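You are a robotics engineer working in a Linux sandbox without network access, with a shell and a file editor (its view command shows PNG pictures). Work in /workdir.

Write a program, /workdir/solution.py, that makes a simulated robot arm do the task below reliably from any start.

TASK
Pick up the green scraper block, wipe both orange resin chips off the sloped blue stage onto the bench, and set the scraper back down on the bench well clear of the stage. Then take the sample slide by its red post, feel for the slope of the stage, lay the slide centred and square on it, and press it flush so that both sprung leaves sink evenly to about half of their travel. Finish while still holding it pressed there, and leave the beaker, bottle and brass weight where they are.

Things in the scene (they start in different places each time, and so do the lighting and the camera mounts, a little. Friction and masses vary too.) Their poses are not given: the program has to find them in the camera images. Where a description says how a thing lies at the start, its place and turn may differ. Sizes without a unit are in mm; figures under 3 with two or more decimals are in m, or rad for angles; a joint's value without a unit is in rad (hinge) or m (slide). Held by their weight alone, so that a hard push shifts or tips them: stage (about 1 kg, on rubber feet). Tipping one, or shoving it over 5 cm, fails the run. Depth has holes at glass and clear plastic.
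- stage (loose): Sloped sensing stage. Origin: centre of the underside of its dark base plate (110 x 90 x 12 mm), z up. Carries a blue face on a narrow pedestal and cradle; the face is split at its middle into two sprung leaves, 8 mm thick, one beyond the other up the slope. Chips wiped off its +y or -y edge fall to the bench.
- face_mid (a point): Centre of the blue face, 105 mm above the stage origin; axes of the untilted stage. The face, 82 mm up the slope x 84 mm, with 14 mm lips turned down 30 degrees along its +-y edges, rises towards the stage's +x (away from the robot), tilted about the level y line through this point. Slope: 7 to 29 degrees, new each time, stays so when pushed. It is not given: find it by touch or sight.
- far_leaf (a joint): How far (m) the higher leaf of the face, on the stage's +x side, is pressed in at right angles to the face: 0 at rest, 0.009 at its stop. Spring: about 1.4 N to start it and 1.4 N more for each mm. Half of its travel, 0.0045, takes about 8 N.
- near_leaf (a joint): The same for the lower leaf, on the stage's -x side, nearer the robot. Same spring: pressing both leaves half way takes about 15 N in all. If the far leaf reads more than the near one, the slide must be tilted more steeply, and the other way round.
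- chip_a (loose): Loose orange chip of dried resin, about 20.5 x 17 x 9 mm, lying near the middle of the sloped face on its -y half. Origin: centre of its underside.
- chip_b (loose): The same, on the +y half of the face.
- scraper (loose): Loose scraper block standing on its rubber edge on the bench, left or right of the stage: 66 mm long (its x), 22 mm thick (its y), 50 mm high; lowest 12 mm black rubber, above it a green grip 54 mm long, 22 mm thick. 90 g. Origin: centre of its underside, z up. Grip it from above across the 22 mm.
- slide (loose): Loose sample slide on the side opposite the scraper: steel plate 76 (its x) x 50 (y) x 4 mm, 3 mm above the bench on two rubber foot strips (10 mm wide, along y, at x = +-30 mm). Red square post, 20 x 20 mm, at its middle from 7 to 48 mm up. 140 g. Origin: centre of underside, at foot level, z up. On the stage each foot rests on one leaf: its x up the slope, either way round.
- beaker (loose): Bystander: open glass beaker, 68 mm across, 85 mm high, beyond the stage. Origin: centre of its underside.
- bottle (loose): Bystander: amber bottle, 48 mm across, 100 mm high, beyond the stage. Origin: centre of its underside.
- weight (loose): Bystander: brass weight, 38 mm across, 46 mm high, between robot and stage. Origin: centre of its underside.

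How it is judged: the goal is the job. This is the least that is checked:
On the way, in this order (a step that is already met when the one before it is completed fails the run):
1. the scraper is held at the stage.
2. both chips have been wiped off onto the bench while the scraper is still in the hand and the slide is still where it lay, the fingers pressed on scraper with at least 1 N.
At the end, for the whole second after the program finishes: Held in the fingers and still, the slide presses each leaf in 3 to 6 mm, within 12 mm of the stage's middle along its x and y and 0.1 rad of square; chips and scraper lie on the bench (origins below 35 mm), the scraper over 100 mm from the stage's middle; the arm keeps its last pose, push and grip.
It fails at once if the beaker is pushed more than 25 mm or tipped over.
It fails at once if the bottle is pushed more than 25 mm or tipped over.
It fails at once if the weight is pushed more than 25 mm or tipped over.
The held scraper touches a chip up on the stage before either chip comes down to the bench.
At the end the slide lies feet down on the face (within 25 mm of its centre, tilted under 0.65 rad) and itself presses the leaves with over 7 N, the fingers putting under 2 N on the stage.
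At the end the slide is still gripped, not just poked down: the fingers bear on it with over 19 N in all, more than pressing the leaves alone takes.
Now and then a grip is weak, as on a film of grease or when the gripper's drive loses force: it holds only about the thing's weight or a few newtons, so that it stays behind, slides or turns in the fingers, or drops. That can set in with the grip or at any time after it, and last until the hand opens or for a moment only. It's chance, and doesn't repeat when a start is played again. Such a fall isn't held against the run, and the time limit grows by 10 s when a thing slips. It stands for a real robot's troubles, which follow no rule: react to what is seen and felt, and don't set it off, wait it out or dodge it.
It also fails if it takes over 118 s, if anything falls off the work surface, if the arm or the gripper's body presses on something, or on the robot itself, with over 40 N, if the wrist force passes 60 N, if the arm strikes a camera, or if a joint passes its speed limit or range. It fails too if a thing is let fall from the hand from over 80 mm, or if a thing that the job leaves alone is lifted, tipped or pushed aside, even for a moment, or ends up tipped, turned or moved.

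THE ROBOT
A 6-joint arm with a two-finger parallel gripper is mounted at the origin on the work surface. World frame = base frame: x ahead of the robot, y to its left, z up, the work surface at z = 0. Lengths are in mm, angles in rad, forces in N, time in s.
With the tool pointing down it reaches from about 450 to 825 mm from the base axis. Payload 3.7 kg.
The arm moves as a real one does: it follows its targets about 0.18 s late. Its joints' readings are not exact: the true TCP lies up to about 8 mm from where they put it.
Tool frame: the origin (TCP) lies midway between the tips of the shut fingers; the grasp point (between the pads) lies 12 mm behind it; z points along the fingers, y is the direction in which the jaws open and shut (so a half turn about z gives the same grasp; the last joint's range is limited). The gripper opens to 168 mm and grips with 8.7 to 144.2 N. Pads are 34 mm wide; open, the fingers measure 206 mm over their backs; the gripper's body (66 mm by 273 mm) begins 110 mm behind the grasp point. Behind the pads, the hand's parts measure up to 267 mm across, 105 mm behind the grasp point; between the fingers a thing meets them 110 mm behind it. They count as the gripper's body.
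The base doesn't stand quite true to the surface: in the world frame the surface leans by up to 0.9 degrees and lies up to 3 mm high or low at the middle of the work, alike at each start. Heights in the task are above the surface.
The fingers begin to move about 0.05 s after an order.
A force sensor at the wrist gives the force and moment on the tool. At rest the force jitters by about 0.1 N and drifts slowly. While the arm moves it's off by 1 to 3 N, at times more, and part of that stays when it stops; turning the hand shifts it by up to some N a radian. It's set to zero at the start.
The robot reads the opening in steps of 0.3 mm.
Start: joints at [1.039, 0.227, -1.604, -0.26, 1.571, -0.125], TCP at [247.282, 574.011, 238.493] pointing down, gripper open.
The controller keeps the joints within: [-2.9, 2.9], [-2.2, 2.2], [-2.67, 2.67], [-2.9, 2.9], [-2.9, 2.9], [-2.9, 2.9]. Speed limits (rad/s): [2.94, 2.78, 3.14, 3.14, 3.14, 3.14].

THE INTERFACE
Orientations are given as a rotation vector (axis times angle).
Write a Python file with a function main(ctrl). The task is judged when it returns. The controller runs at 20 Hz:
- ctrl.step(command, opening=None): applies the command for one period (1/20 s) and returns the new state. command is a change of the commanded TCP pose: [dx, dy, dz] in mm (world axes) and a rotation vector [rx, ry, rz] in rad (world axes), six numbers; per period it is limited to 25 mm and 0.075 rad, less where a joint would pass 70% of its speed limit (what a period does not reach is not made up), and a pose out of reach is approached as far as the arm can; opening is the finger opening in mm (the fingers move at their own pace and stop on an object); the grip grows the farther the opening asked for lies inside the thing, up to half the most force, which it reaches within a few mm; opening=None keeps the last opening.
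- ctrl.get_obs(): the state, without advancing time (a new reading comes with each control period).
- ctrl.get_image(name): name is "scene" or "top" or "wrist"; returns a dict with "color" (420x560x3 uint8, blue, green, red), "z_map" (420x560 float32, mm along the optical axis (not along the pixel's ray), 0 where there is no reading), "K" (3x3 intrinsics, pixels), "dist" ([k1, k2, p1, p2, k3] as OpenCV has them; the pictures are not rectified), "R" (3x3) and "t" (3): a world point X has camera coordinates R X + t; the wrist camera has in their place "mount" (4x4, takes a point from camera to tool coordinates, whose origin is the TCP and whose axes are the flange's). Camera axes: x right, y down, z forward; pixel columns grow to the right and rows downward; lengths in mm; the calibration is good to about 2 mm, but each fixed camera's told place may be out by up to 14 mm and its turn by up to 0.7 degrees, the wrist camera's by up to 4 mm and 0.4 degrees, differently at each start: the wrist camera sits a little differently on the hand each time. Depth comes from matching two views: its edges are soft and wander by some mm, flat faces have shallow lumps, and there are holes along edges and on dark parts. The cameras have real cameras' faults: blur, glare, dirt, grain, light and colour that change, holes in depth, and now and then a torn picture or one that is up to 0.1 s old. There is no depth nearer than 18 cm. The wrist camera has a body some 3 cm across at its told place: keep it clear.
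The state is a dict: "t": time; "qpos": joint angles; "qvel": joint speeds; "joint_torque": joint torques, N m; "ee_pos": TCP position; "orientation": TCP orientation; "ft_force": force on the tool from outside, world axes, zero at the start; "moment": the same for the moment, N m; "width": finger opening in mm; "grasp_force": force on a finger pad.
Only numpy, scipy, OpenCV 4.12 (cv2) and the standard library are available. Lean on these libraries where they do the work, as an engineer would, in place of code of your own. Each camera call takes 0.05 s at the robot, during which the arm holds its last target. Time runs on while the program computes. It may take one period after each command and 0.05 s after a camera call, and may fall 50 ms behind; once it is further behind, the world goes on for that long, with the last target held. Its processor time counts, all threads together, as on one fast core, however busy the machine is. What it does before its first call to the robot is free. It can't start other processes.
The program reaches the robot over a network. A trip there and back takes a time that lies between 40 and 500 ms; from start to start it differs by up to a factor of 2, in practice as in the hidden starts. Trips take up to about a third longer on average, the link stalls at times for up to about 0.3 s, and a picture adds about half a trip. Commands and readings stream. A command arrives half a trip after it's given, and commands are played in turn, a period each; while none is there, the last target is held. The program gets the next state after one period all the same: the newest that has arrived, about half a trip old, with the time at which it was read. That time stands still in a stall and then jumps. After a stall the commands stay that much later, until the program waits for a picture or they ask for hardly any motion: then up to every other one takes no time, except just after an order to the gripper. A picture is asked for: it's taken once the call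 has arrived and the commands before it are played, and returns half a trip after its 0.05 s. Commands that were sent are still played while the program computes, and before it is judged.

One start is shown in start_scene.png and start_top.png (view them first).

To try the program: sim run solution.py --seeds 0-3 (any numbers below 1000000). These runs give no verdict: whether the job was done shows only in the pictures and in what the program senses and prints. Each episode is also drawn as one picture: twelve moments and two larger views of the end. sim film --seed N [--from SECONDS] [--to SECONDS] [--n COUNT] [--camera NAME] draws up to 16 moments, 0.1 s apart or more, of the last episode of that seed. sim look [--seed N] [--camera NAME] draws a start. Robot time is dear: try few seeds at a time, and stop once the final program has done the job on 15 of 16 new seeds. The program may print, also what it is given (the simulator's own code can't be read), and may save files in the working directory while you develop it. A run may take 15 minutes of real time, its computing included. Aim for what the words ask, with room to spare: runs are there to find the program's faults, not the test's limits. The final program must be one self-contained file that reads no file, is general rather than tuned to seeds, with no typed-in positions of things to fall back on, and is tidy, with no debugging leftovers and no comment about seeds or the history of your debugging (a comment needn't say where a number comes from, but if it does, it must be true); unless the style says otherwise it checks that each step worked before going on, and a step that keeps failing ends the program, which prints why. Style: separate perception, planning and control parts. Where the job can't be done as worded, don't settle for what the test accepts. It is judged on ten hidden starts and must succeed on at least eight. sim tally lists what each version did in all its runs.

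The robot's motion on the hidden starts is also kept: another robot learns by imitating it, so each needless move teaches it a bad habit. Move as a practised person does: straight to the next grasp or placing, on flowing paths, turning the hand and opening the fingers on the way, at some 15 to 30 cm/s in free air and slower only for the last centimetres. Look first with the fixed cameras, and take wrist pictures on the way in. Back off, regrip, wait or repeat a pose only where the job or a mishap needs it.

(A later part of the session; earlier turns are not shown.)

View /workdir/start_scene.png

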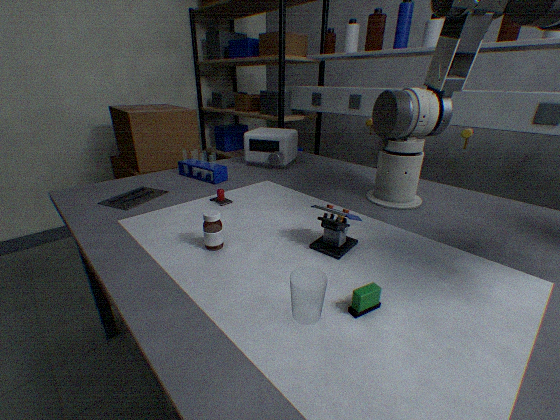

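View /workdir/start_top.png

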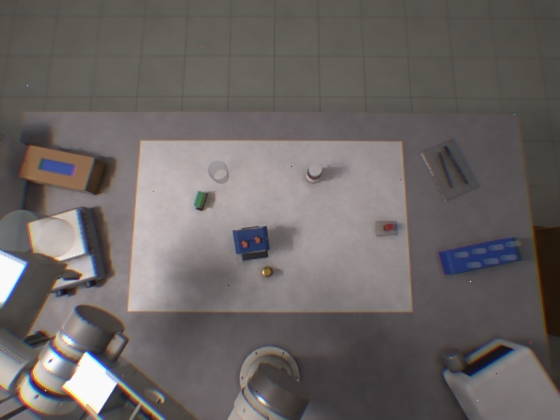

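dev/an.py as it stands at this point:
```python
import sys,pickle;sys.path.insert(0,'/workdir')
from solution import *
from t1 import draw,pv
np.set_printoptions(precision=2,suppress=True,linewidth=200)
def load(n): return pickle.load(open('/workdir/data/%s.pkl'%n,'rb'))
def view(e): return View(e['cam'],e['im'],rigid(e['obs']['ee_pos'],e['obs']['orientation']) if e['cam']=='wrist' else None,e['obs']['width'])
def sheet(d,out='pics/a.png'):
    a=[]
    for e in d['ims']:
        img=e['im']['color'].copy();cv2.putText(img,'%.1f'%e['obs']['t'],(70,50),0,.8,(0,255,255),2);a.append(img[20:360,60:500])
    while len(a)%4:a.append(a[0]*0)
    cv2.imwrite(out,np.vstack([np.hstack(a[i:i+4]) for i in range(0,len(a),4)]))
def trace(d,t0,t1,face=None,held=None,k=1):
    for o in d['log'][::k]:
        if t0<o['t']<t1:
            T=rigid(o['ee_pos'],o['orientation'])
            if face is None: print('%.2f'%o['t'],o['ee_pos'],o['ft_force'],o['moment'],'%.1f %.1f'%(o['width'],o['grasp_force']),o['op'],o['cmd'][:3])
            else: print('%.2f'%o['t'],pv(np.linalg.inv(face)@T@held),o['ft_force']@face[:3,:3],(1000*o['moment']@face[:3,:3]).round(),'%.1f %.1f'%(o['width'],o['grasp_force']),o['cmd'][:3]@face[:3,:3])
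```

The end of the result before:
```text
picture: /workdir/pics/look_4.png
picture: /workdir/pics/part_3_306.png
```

```bash
cd /workdir; python3 -c "
import cv2
a=cv2.imread('pics/look_4.png');print(a.shape);cv2.imwrite('pics/a.png',cv2.resize(a[170:320,190:370],None,fx=5,fy=5,interpolation=cv2.INTER_CUBIC))"
```

View /workdir/pics/a.png

```text
(420, 560, 3)
```

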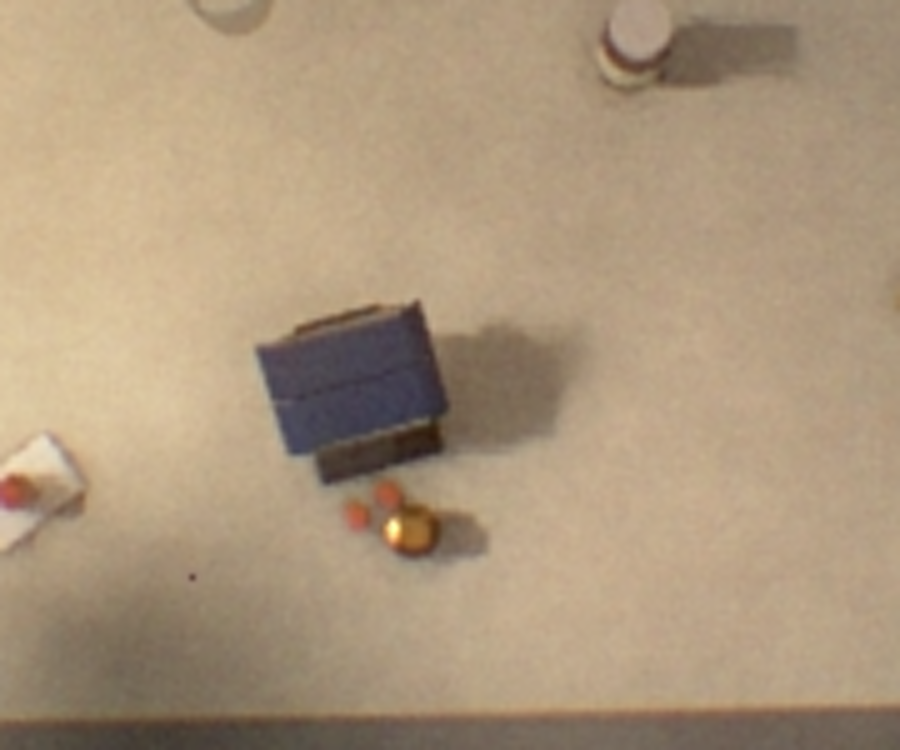

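```bash
cd /workdir; sim run solution.py --seeds 308-311
```

```text
seed 308: ran (25.97 s, 0.38 s of it while the program computed)
  peaks (forces smoothed over 0.04 s; joint_speed as a share of its limit): {'wrist_N': 13.66, 'joint_speed': 0.31}
  printed:
    [  5.3 s] gripped the scraper
    [ 10.6 s] wiped the chips off
    [ 13.6 s] set the scraper down
    [ 17.5 s] gripped the slide
    [ 24.4 s] pressing with 14.9 N: far leaf in 4.7 mm, near leaf 4.8 mm, slide 0.2 mm off centre and 0.008 rad off square
seed 309: ran (27.48 s, 0.51 s of it while the program computed)
  peaks (forces smoothed over 0.04 s; joint_speed as a share of its limit): {'wrist_N': 15.71, 'joint_speed': 0.37}
  printed:
    [  5.7 s] gripped the scraper
    [ 12.0 s] wiped the chips off
    [ 15.3 s] set the scraper down
    [ 19.7 s] gripped the slide
    [ 25.8 s] pressing with 15.7 N: far leaf in 4.7 mm, near leaf 4.8 mm, slide 1.3 mm off centre and 0.002 rad off square
seed 310: ran (27.02 s, 0.55 s of it while the program computed)
  peaks (forces smoothed over 0.04 s; joint_speed as a share of its limit): {'wrist_N': 13.11, 'joint_speed': 0.32}
  printed:
    [  5.2 s] gripped the scraper
    [ 11.0 s] wiped the chips off
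    [ 14.4 s] set the scraper down
    [ 19.0 s] gripped the slide
    [ 25.4 s] pressing with 14.0 N: far leaf in 4.3 mm, near leaf 4.5 mm, slide 1.8 mm off centre and 0.002 rad off square
seed 311: ran (30.97 s, 0.22 s of it while the program computed)
  peaks (forces smoothed over 0.04 s; joint_speed as a share of its limit): {'wrist_N': 23.43, 'joint_speed': 0.5}
  printed:
    [  6.0 s] gripped the scraper
    [ 12.5 s] wiped the chips off
    [ 15.9 s] set the scraper down
    [ 20.8 s] gripped the slide
    [ 29.2 s] pressing with 15.5 N: far leaf in 4.7 mm, near leaf 4.8 mm, slide 1.6 mm off centre and 0.003 rad off square
seed 308 drawn, picture: /workdir/pics/film_68_308.png
seed 309 drawn, picture: /workdir/pics/film_68_309.png
seed 310 drawn, picture: /workdir/pics/film_68_310.png
seed 311 drawn, picture: /workdir/pics/film_68_311.png
4 run
```

```bash
cd /workdir; sim run solution.py --seeds 312-315; sim tally | tail -4; python3 - <<'E'
import cv2,glob,numpy as np
for k,seeds in enumerate((range(300,308),range(308,316))):
    t=[]
    for s in seeds:
        a=cv2.imread(glob.glob(f'pics/film_*_{s}.png')[0])
        sc=cv2.resize(a[510:650,940:1200],(520,280),interpolation=cv2.INTER_CUBIC)
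        w=cv2.resize(a[675:1125,0:600],(373,280))
        x=np.hstack([sc,w]);cv2.putText(x,str(s),(5,25),0,.9,(0,255,255),2);t.append(x)
    cv2.imwrite(f'pics/end{k}.png',np.vstack([np.hstack(t[i:i+2]) for i in range(0,8,2)]))
E
```

View /workdir/pics/end0.png

View /workdir/pics/end1.png

```text
seed 312: ran (32.74 s, 0.51 s of it while the program computed)
  peaks (forces smoothed over 0.04 s; joint_speed as a share of its limit): {'wrist_N': 14.34, 'joint_speed': 0.36}
  printed:
    [  5.3 s] gripped the scraper
    [ 11.5 s] wiped the chips off
    [ 14.9 s] set the scraper down
    [ 20.6 s] gripped the slide
    [ 31.0 s] pressing with 14.8 N: far leaf in 5.0 mm, near leaf 4.9 mm, slide 1.8 mm off centre and 0.019 rad off square
seed 313: ran (29.69 s, 0.28 s of it while the program computed)
  peaks (forces smoothed over 0.04 s; joint_speed as a share of its limit): {'wrist_N': 13.06, 'joint_speed': 0.36}
  printed:
    [  7.2 s] gripped the scraper
    [  7.7 s] mishap: the fingers no longer press on the thing
    [ 14.0 s] wiped the chips off
    [ 17.3 s] set the scraper down
    [ 21.9 s] gripped the slide
    [ 28.1 s] pressing with 14.0 N: far leaf in 4.2 mm, near leaf 4.2 mm, slide 0.5 mm off centre and 0.021 rad off square
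seed 314: ran (27.62 s, 0.56 s of it while the program computed)
  peaks (forces smoothed over 0.04 s; joint_speed as a share of its limit): {'wrist_N': 15.87, 'joint_speed': 0.34}
  printed:
    [  6.2 s] gripped the scraper
    [ 12.3 s] wiped the chips off
    [ 15.7 s] set the scraper down
    [ 20.0 s] gripped the slide
    [ 25.9 s] pressing with 15.3 N: far leaf in 4.7 mm, near leaf 5.1 mm, slide 1.0 mm off centre and 0.012 rad off square
seed 315: ran (28.84 s, 0.53 s of it while the program computed)
  peaks (forces smoothed over 0.04 s; joint_speed as a share of its limit): {'wrist_N': 12.75, 'joint_speed': 0.46}
  printed:
    [  7.0 s] gripped the scraper
    [ 12.7 s] wiped the chips off
    [ 16.0 s] set the scraper down
    [ 20.9 s] gripped the slide
    [ 27.2 s] pressing with 13.9 N: far leaf in 4.6 mm, near leaf 4.5 mm, slide 0.6 mm off centre and 0.000 rad off square
seed 312 drawn, picture: /workdir/pics/film_72_312.png
seed 313 drawn, picture: /workdir/pics/film_72_313.png
seed 314 drawn, picture: /workdir/pics/film_72_314.png
seed 315 drawn, picture: /workdir/pics/film_72_315.png
4 run
version 21, dev/run.py: 3 runs, on seeds 105,201-202; peak wrist force 18 N, highest fall 76 mm, largest shift of a thing to be left alone 0 mm
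version 22, dev/f_d.py: 1 runs, on seeds 18; peak wrist force 16 N, highest fall 68 mm, largest shift of a thing to be left alone 0 mm
version 23, dev/f_a.py: 1 runs, on seeds 16; peak wrist force 21 N, highest fall 49 mm, largest shift of a thing to be left alone 0 mm
version 24, solution.py as it stands: 16 runs, on seeds 300-315; peak wrist force 23 N, highest fall 78 mm, largest shift of a thing to be left alone 0 mm
```

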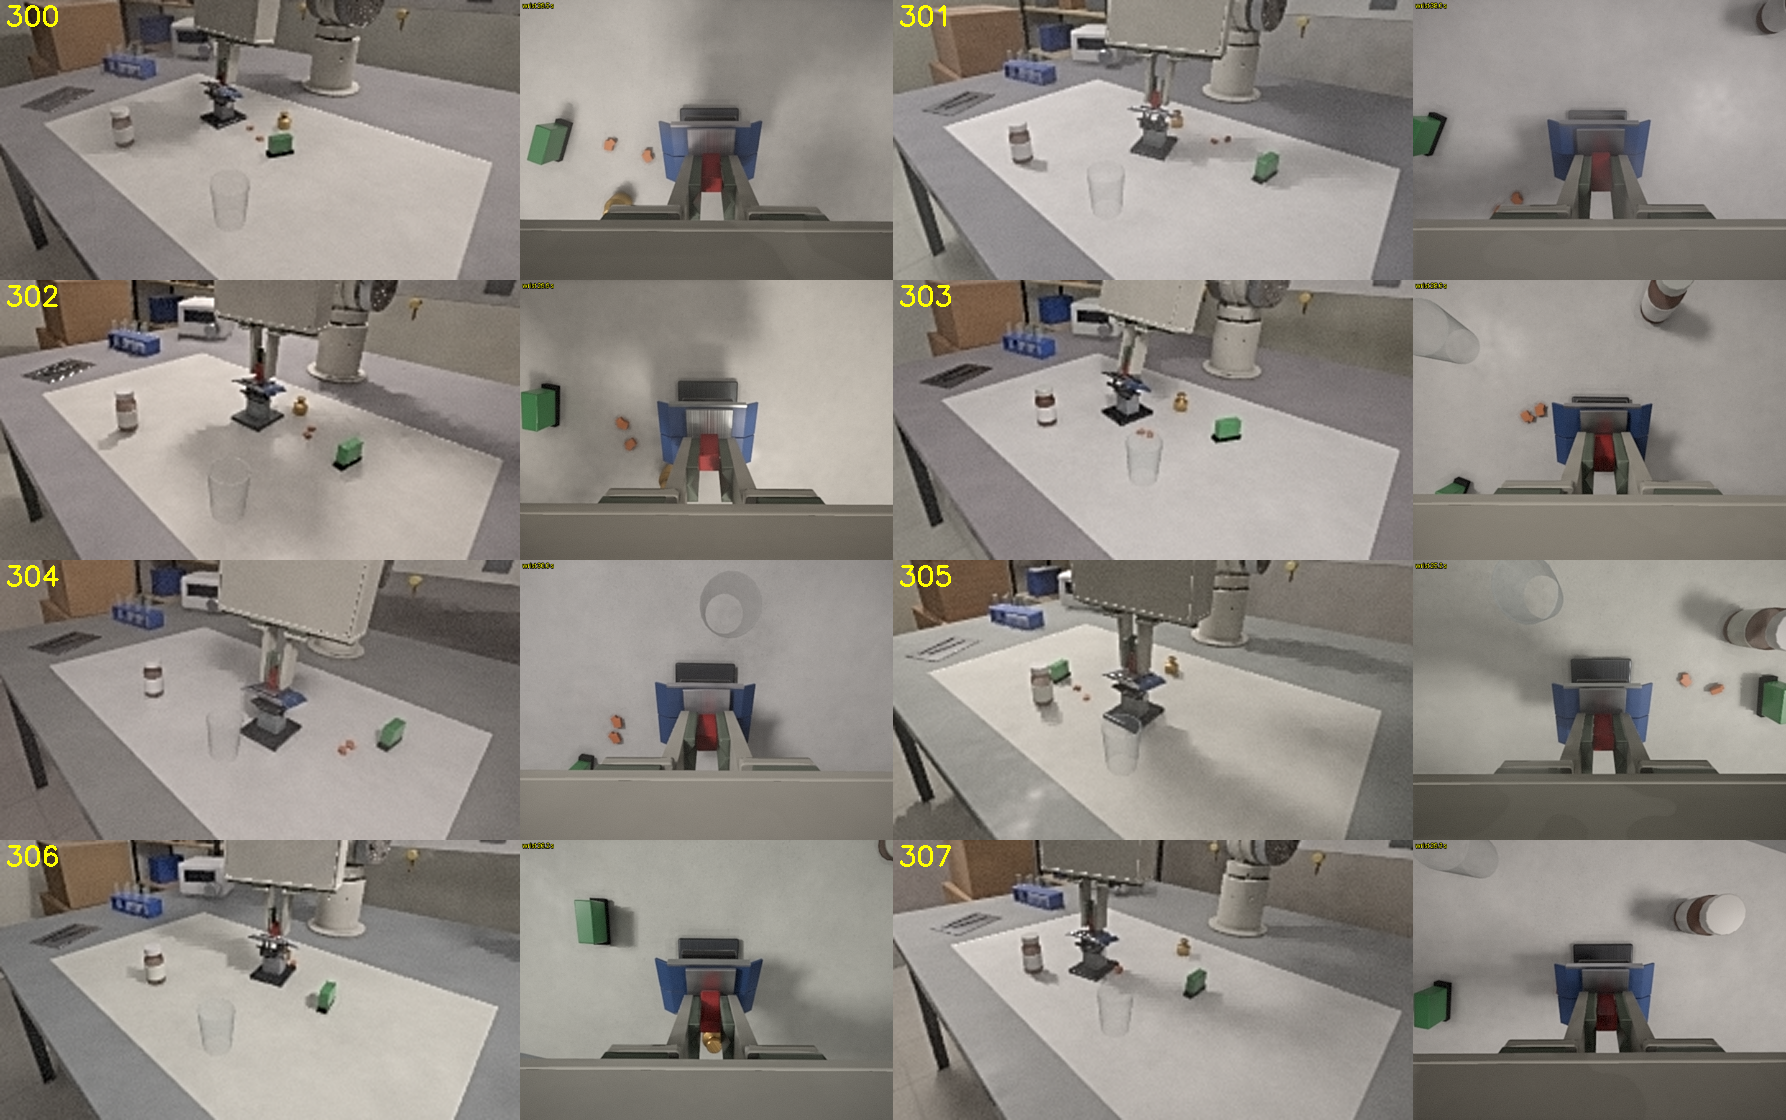

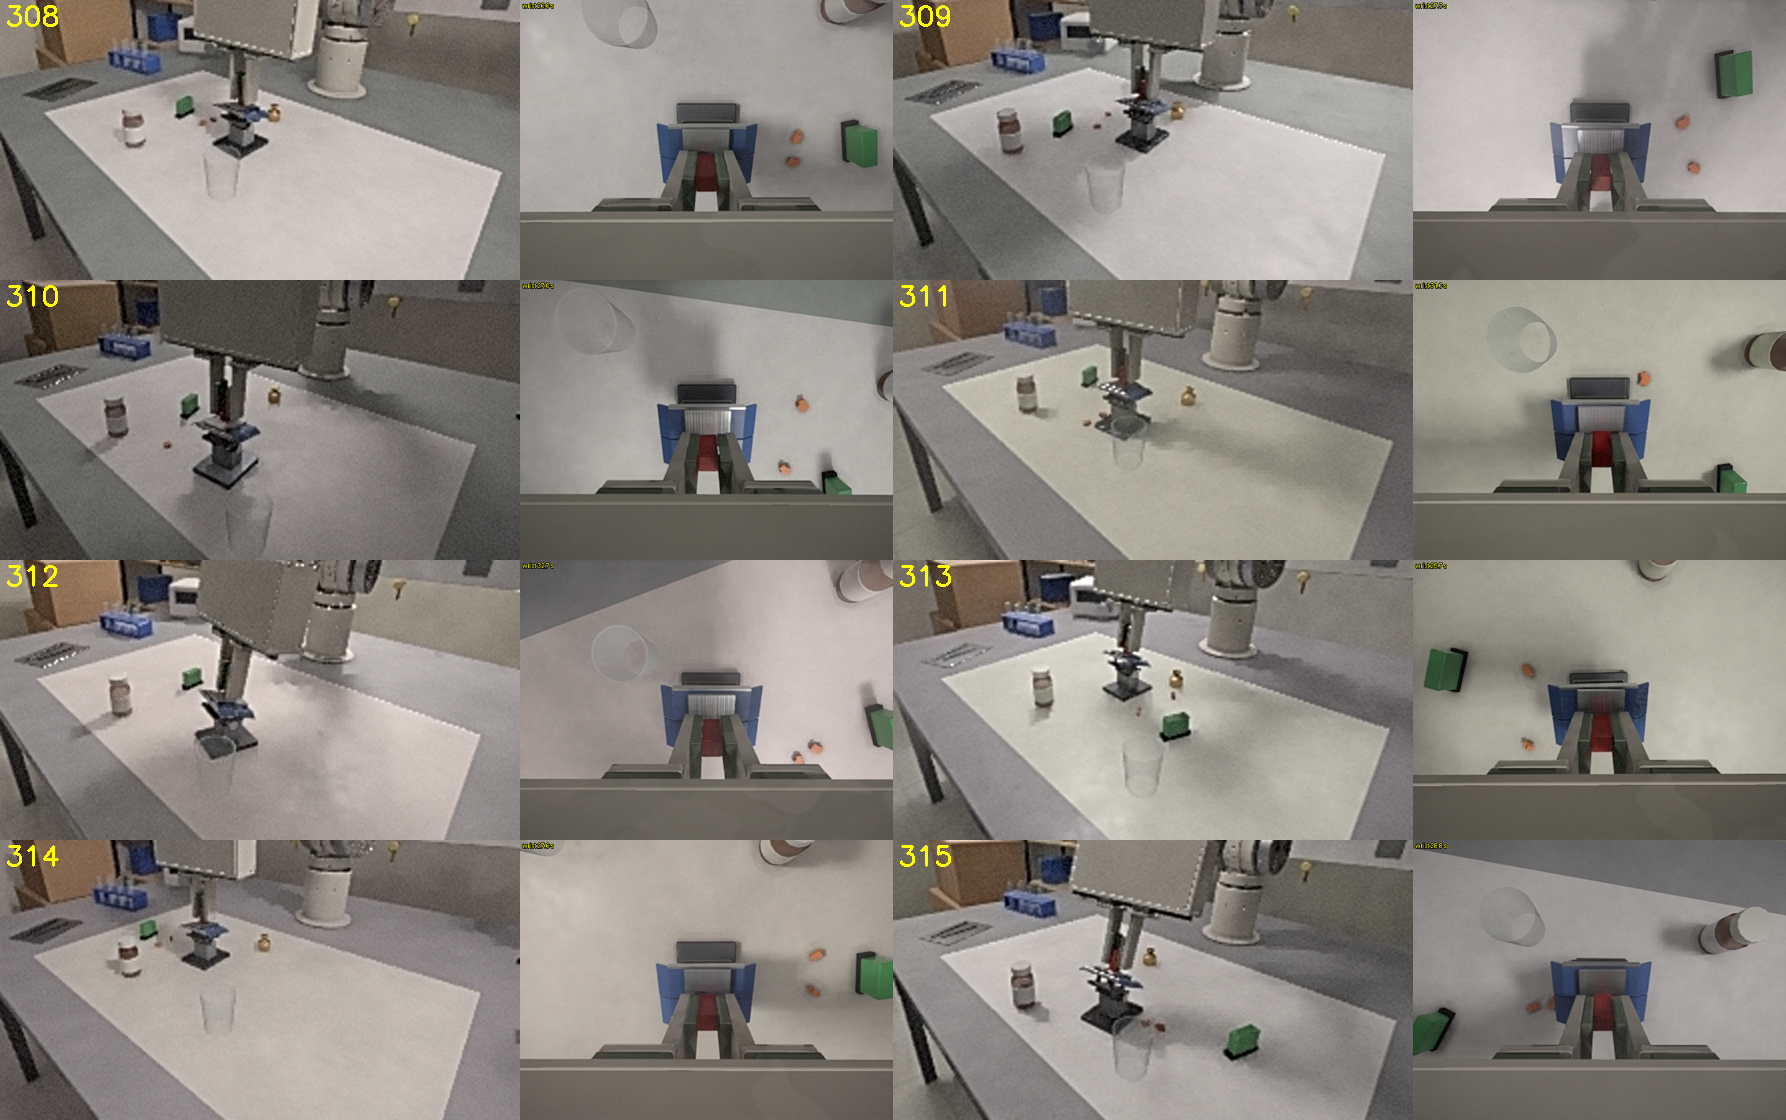

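```bash
cd /workdir; sim tally --help | head -20; sim film --seed 307 --from 10.5 --to 16.5 --n 6 --camera wrist;  sim film --seed 311 --from 10.5 --to 16.5 --n 6 --camera wrist; sim film --seed 307 --from 18 --to 20 --n 2 --camera top; sim film --seed 311 --from 18 --to 20 --n 2 --camera top; sim run dev/run.py --seeds 306 | grep -v DBG; sim tally | tail -6
```

```text
usage: sim tally [-h] [program]

positional arguments:
  program

options:
  -h, --help  show this help message and exit
picture: /workdir/pics/part_4_307.png
picture: /workdir/pics/part_5_311.png
picture: /workdir/pics/part_6_307.png
picture: /workdir/pics/part_7_311.png
seed 306: ran (26.05 s, 0.33 s of it while the program computed)
  peaks (forces smoothed over 0.04 s; joint_speed as a share of its limit): {'wrist_N': 12.37, 'joint_speed': 0.45}
  printed:
    [  7.4 s] gripped the scraper
    [ 10.2 s] no chip lay on the stage, so none could be wiped off
    [ 14.2 s] set the scraper down
    [ 18.5 s] gripped the slide
    [ 24.4 s] pressing with 14.0 N: far leaf in 4.6 mm, near leaf 4.6 mm, slide 0.7 mm off centre and 0.006 rad off square
    REC r_16480586135
seed 306 drawn, picture: /workdir/pics/film_73_306.png
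1 run
version 19, solution.py: 4 runs, on seeds 200-203; peak wrist force 36 N, highest fall 72 mm, largest shift of a thing to be left alone 0 mm
version 20, dev/run.py: 2 runs, on seeds 201-202; peak wrist force 46 N, highest fall 70 mm, largest shift of a thing to be left alone 0 mm
version 21, dev/run.py: 4 runs, on seeds 105,201-202,306; peak wrist force 18 N, highest fall 76 mm, largest shift of a thing to be left alone 0 mm
version 22, dev/f_d.py: 1 runs, on seeds 18; peak wrist force 16 N, highest fall 68 mm, largest shift of a thing to be left alone 0 mm
version 23, dev/f_a.py: 1 runs, on seeds 16; peak wrist force 21 N, highest fall 49 mm, largest shift of a thing to be left alone 0 mm
version 24, solution.py as it stands: 16 runs, on seeds 300-315; peak wrist force 23 N, highest fall 78 mm, largest shift of a thing to be left alone 0 mm
```

```bash
cd /workdir; (cat solution.py; echo "PROBE = 1") > dev/probe.py; sim run dev/probe.py --seeds 306 | head -3; sim tally | tail -2; python3 - <<'E'
import cv2,numpy as np
a=[cv2.imread(f'pics/{n}.png') for n in ('part_4_307','part_5_311','part_6_307','part_7_311')]
print([x.shape for x in a])
a=[cv2.resize(x,(1400,int(x.shape[0]*1400/x.shape[1]))) for x in a]
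cv2.imwrite('pics/a.png',np.vstack(a[:2]));cv2.imwrite('pics/b.png',np.vstack(a[2:]))
E
```

View /workdir/pics/a.png

View /workdir/pics/b.png

```text
seed 306: ran (50.13 s, 0.96 s of it while the program computed)
  peaks (forces smoothed over 0.04 s; joint_speed as a share of its limit): {'wrist_N': 7.83, 'joint_speed': 0.45}
  printed:
version 24, solution.py as it stands: 16 runs, on seeds 300-315; peak wrist force 23 N, highest fall 78 mm, largest shift of a thing to be left alone 0 mm
version 25, dev/probe.py: 1 runs, on seeds 306; peak wrist force 8 N, highest fall 11 mm, largest shift of a thing to be left alone 0 mm
[(600, 1200, 3), (600, 1200, 3), (450, 1200, 3), (450, 1200, 3)]
```

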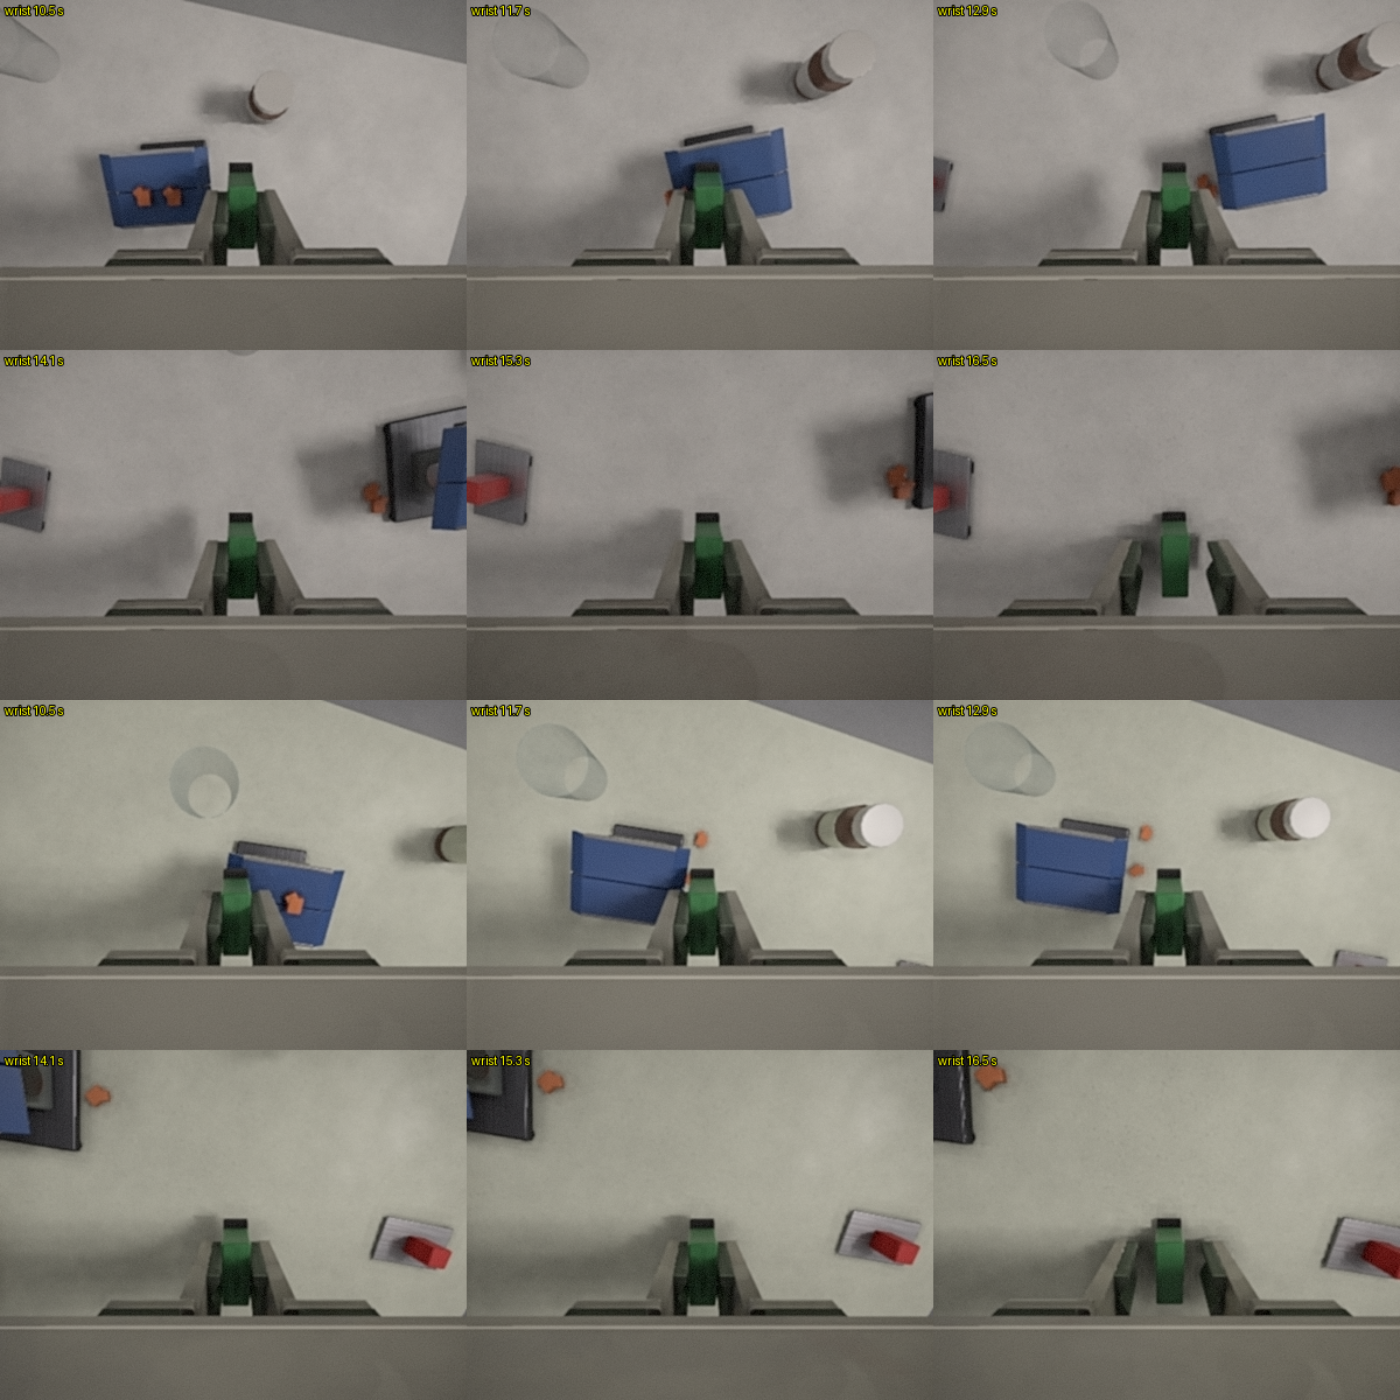

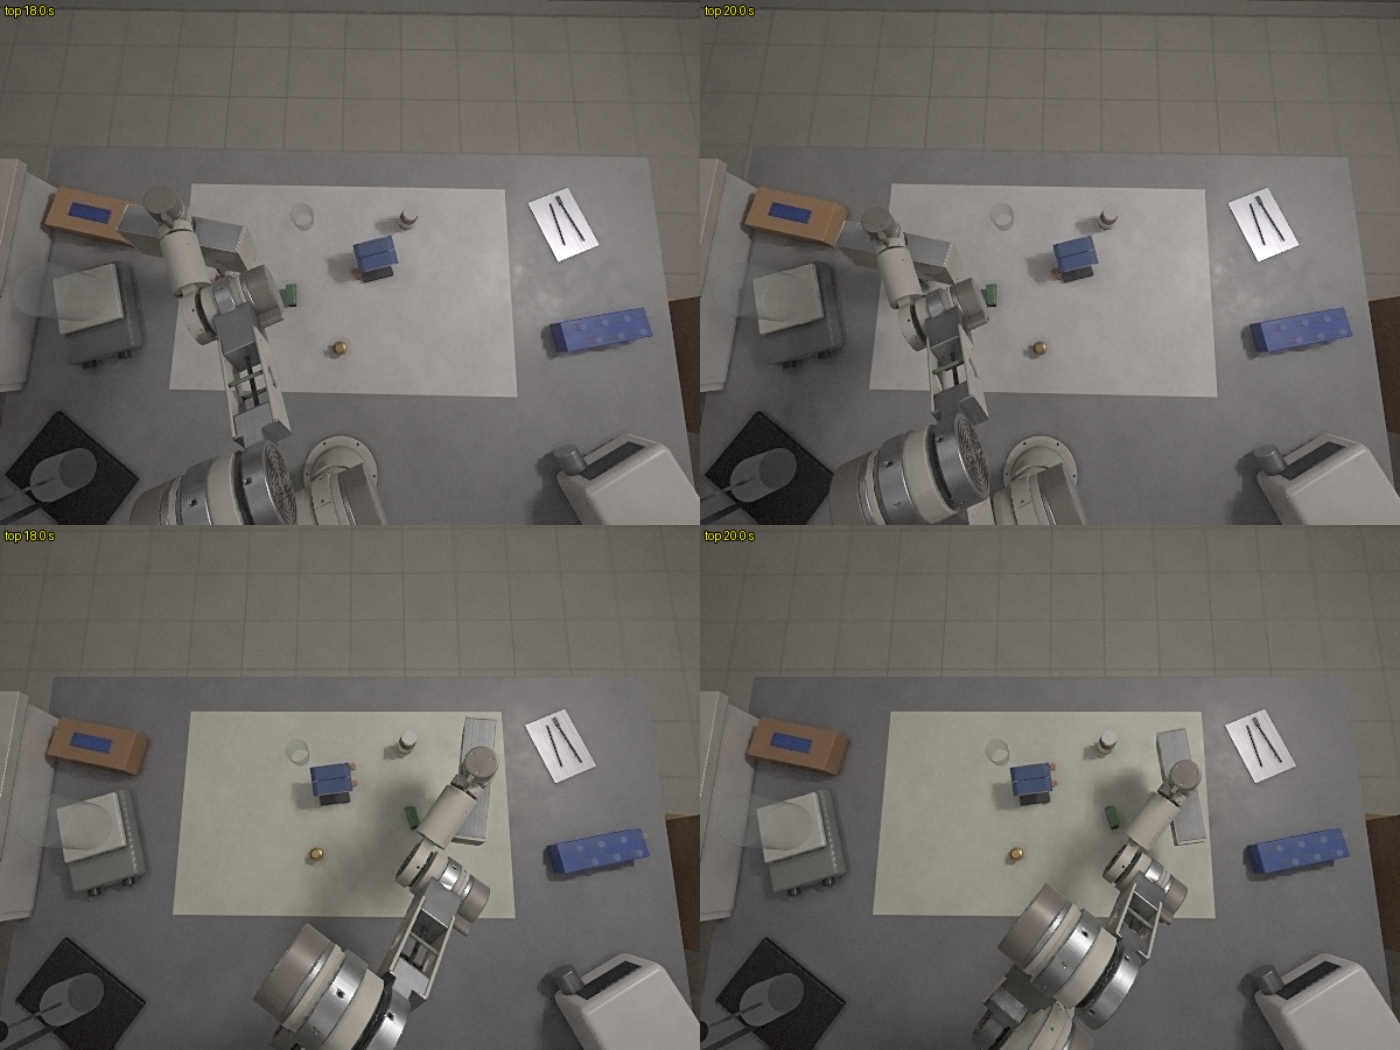

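```bash
cd /workdir; ls -t pics | head -5; sim film --seed 306 --from 16 --to 50 --n 16 --camera wrist; sim film --seed 306 --from 16 --to 50 --n 16
```

```text
b.png
a.png
film_74_306.png
film_73_306.png
part_7_311.png
picture: /workdir/pics/part_8_306.png
picture: /workdir/pics/part_9_306.png
```

View /workdir/pics/part_8_306.png

View /workdir/pics/film_74_306.png

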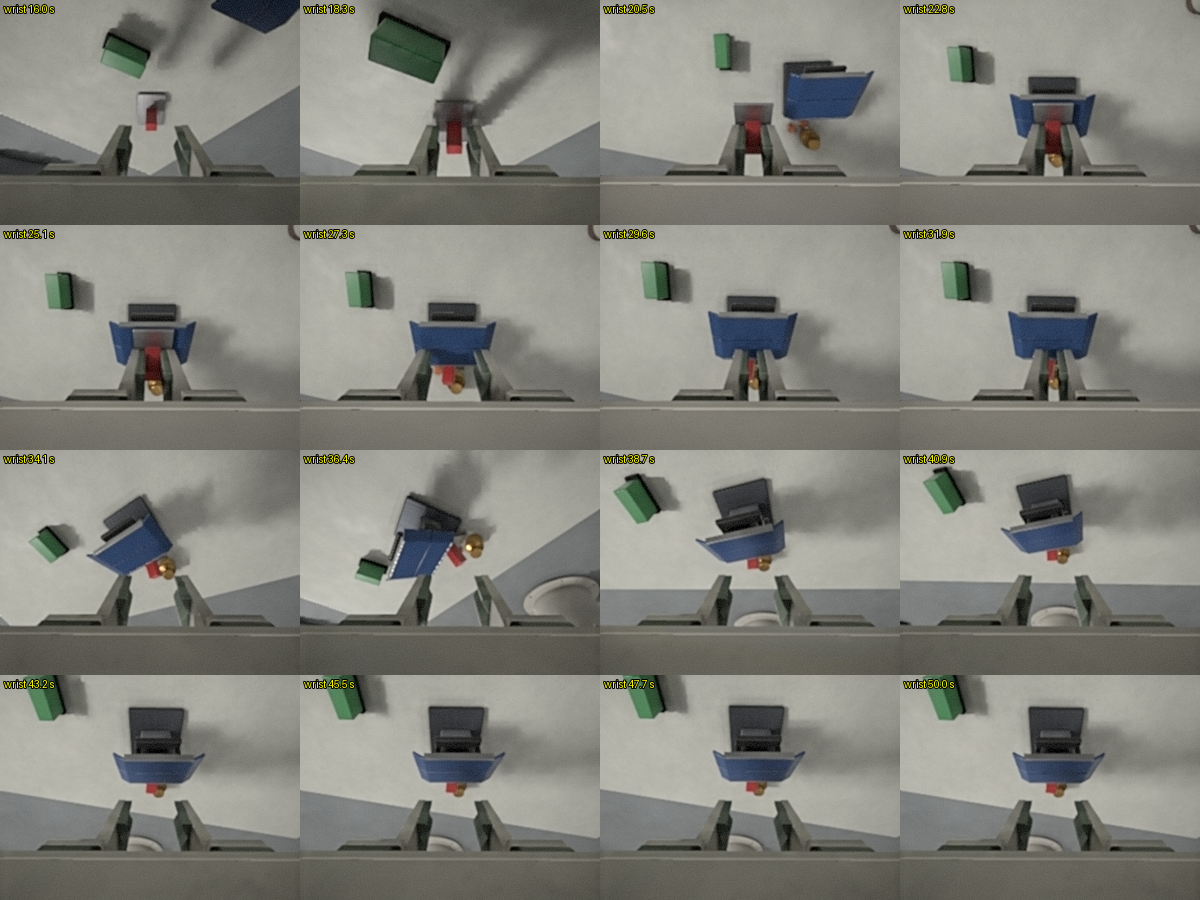

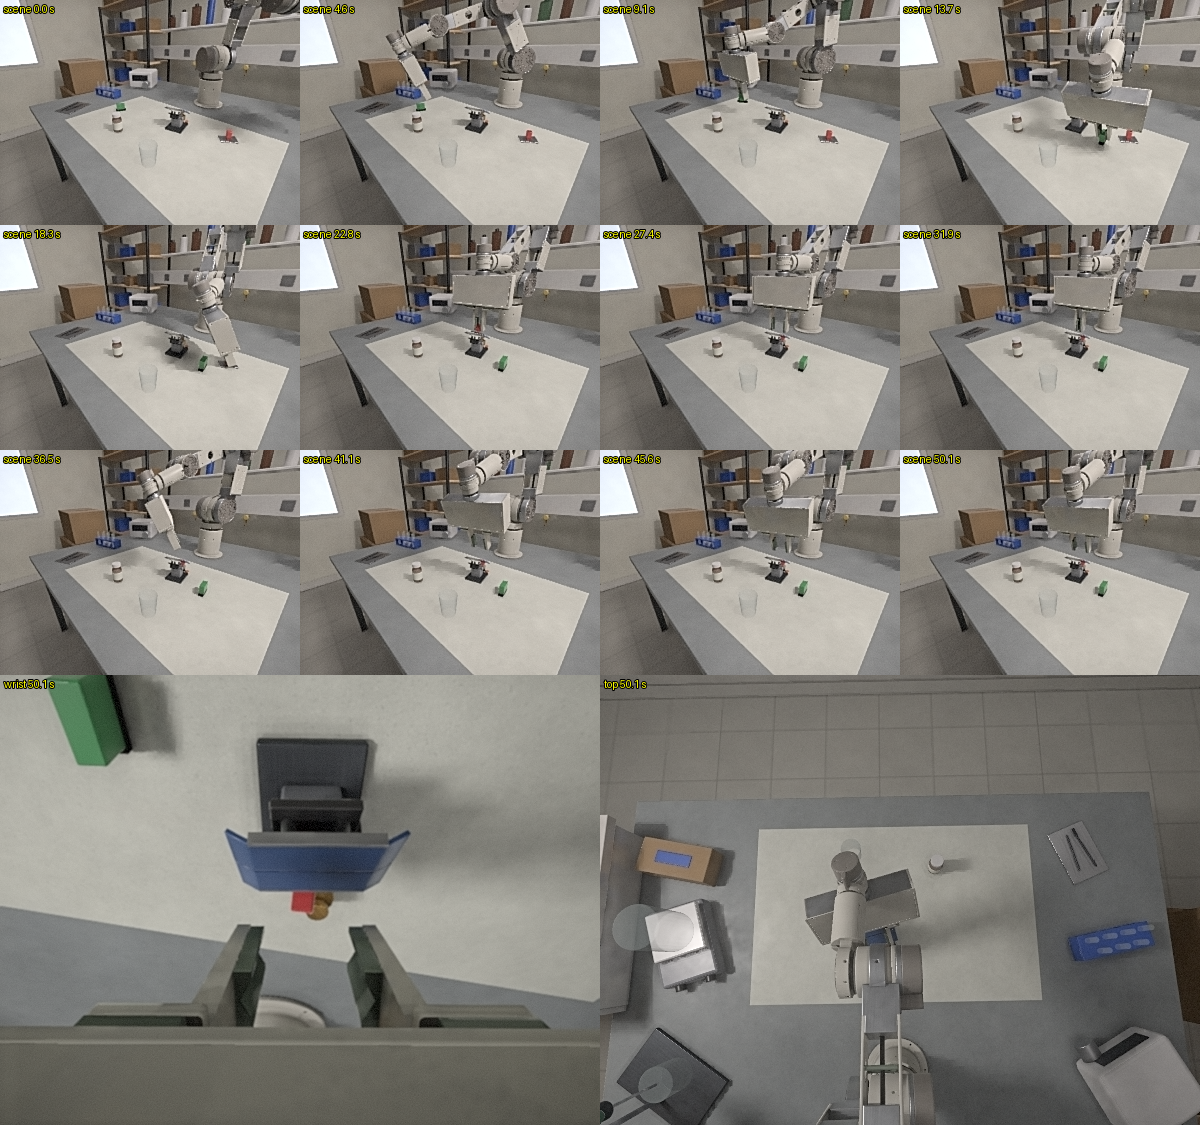

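```bash
cd /workdir; sim film --seed 306 --from 25.6 --to 27.25 --n 12 --camera wrist; cd dev; cat inj2.py; python3 - <<'E'
from an import *
import glob,os
for f in sorted(glob.glob('../data/r_*.pkl'),key=os.path.getmtime)[-32:]:
    d=load(os.path.basename(f)[:-4]); L=d['log']
    n=[round(L[i]['t'],1) for i in range(1,len(L)) if L[i]['op']>L[i-1]['op']+20 and L[i-1]['op']==11 and L[i]['ee_pos'][2]>90 and L[i]['width']>17]
    if n or f.endswith('16480586135.pkl'): print(f,'%.1f'%np.degrees(np.arcsin(d['face'][2,0])),n)
E
```

View /workdir/pics/part_10_306.png

```text
picture: /workdir/pics/part_10_306.png

_sp=Job.see_press
_F=[0]
def _see(self,v):
    r=_sp(self,v);_F[0]+=1
    if _F[0]<=2: raise GripLost('INJECTED')
    return r
Job.see_press=_see
../data/r_14612946866.pkl 20.6 [22.4]
../data/r_15057374932.pkl 28.4 [34.0]
../data/r_16152958806.pkl 15.4 [32.8]
../data/r_16480586135.pkl 27.9 []
```

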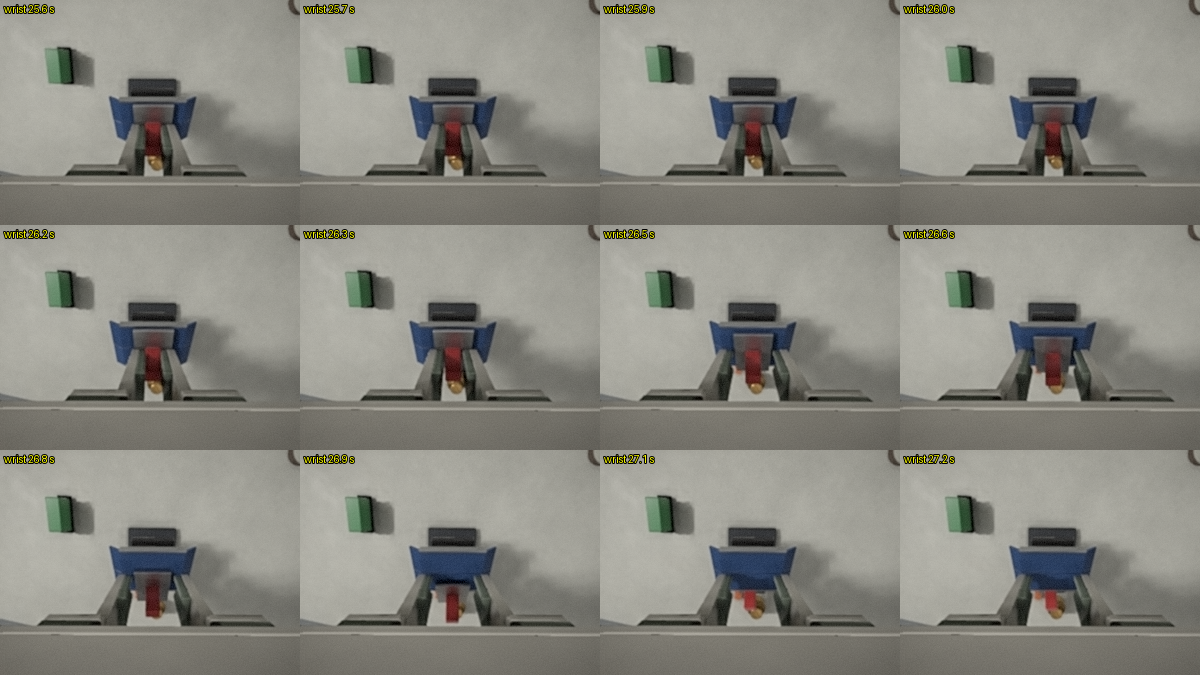

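```bash
cd /workdir; rm dev/probe.py; md5sum solution.py; wc -l solution.py; grep -n -i "dbg\|seed\|open(\|pickle" solution.py; awk 'length>100' solution.py; python3 - <<'E'
import ast,re
s=open('solution.py').read();t=ast.parse(s)
names={n.name for n in ast.walk(t) if isinstance(n,(ast.FunctionDef,ast.ClassDef))}|{n.id for n in ast.walk(t) if isinstance(n,ast.Name) and n.id.isupper()}
print('unused:',[n for n in names if len(re.findall(r'\b'+n+r'\b',s))<2])
E
```

```text
d7b368bc1f648c6fd1436f9e2fdef456  solution.py
1309 solution.py
unused: ['main']
```

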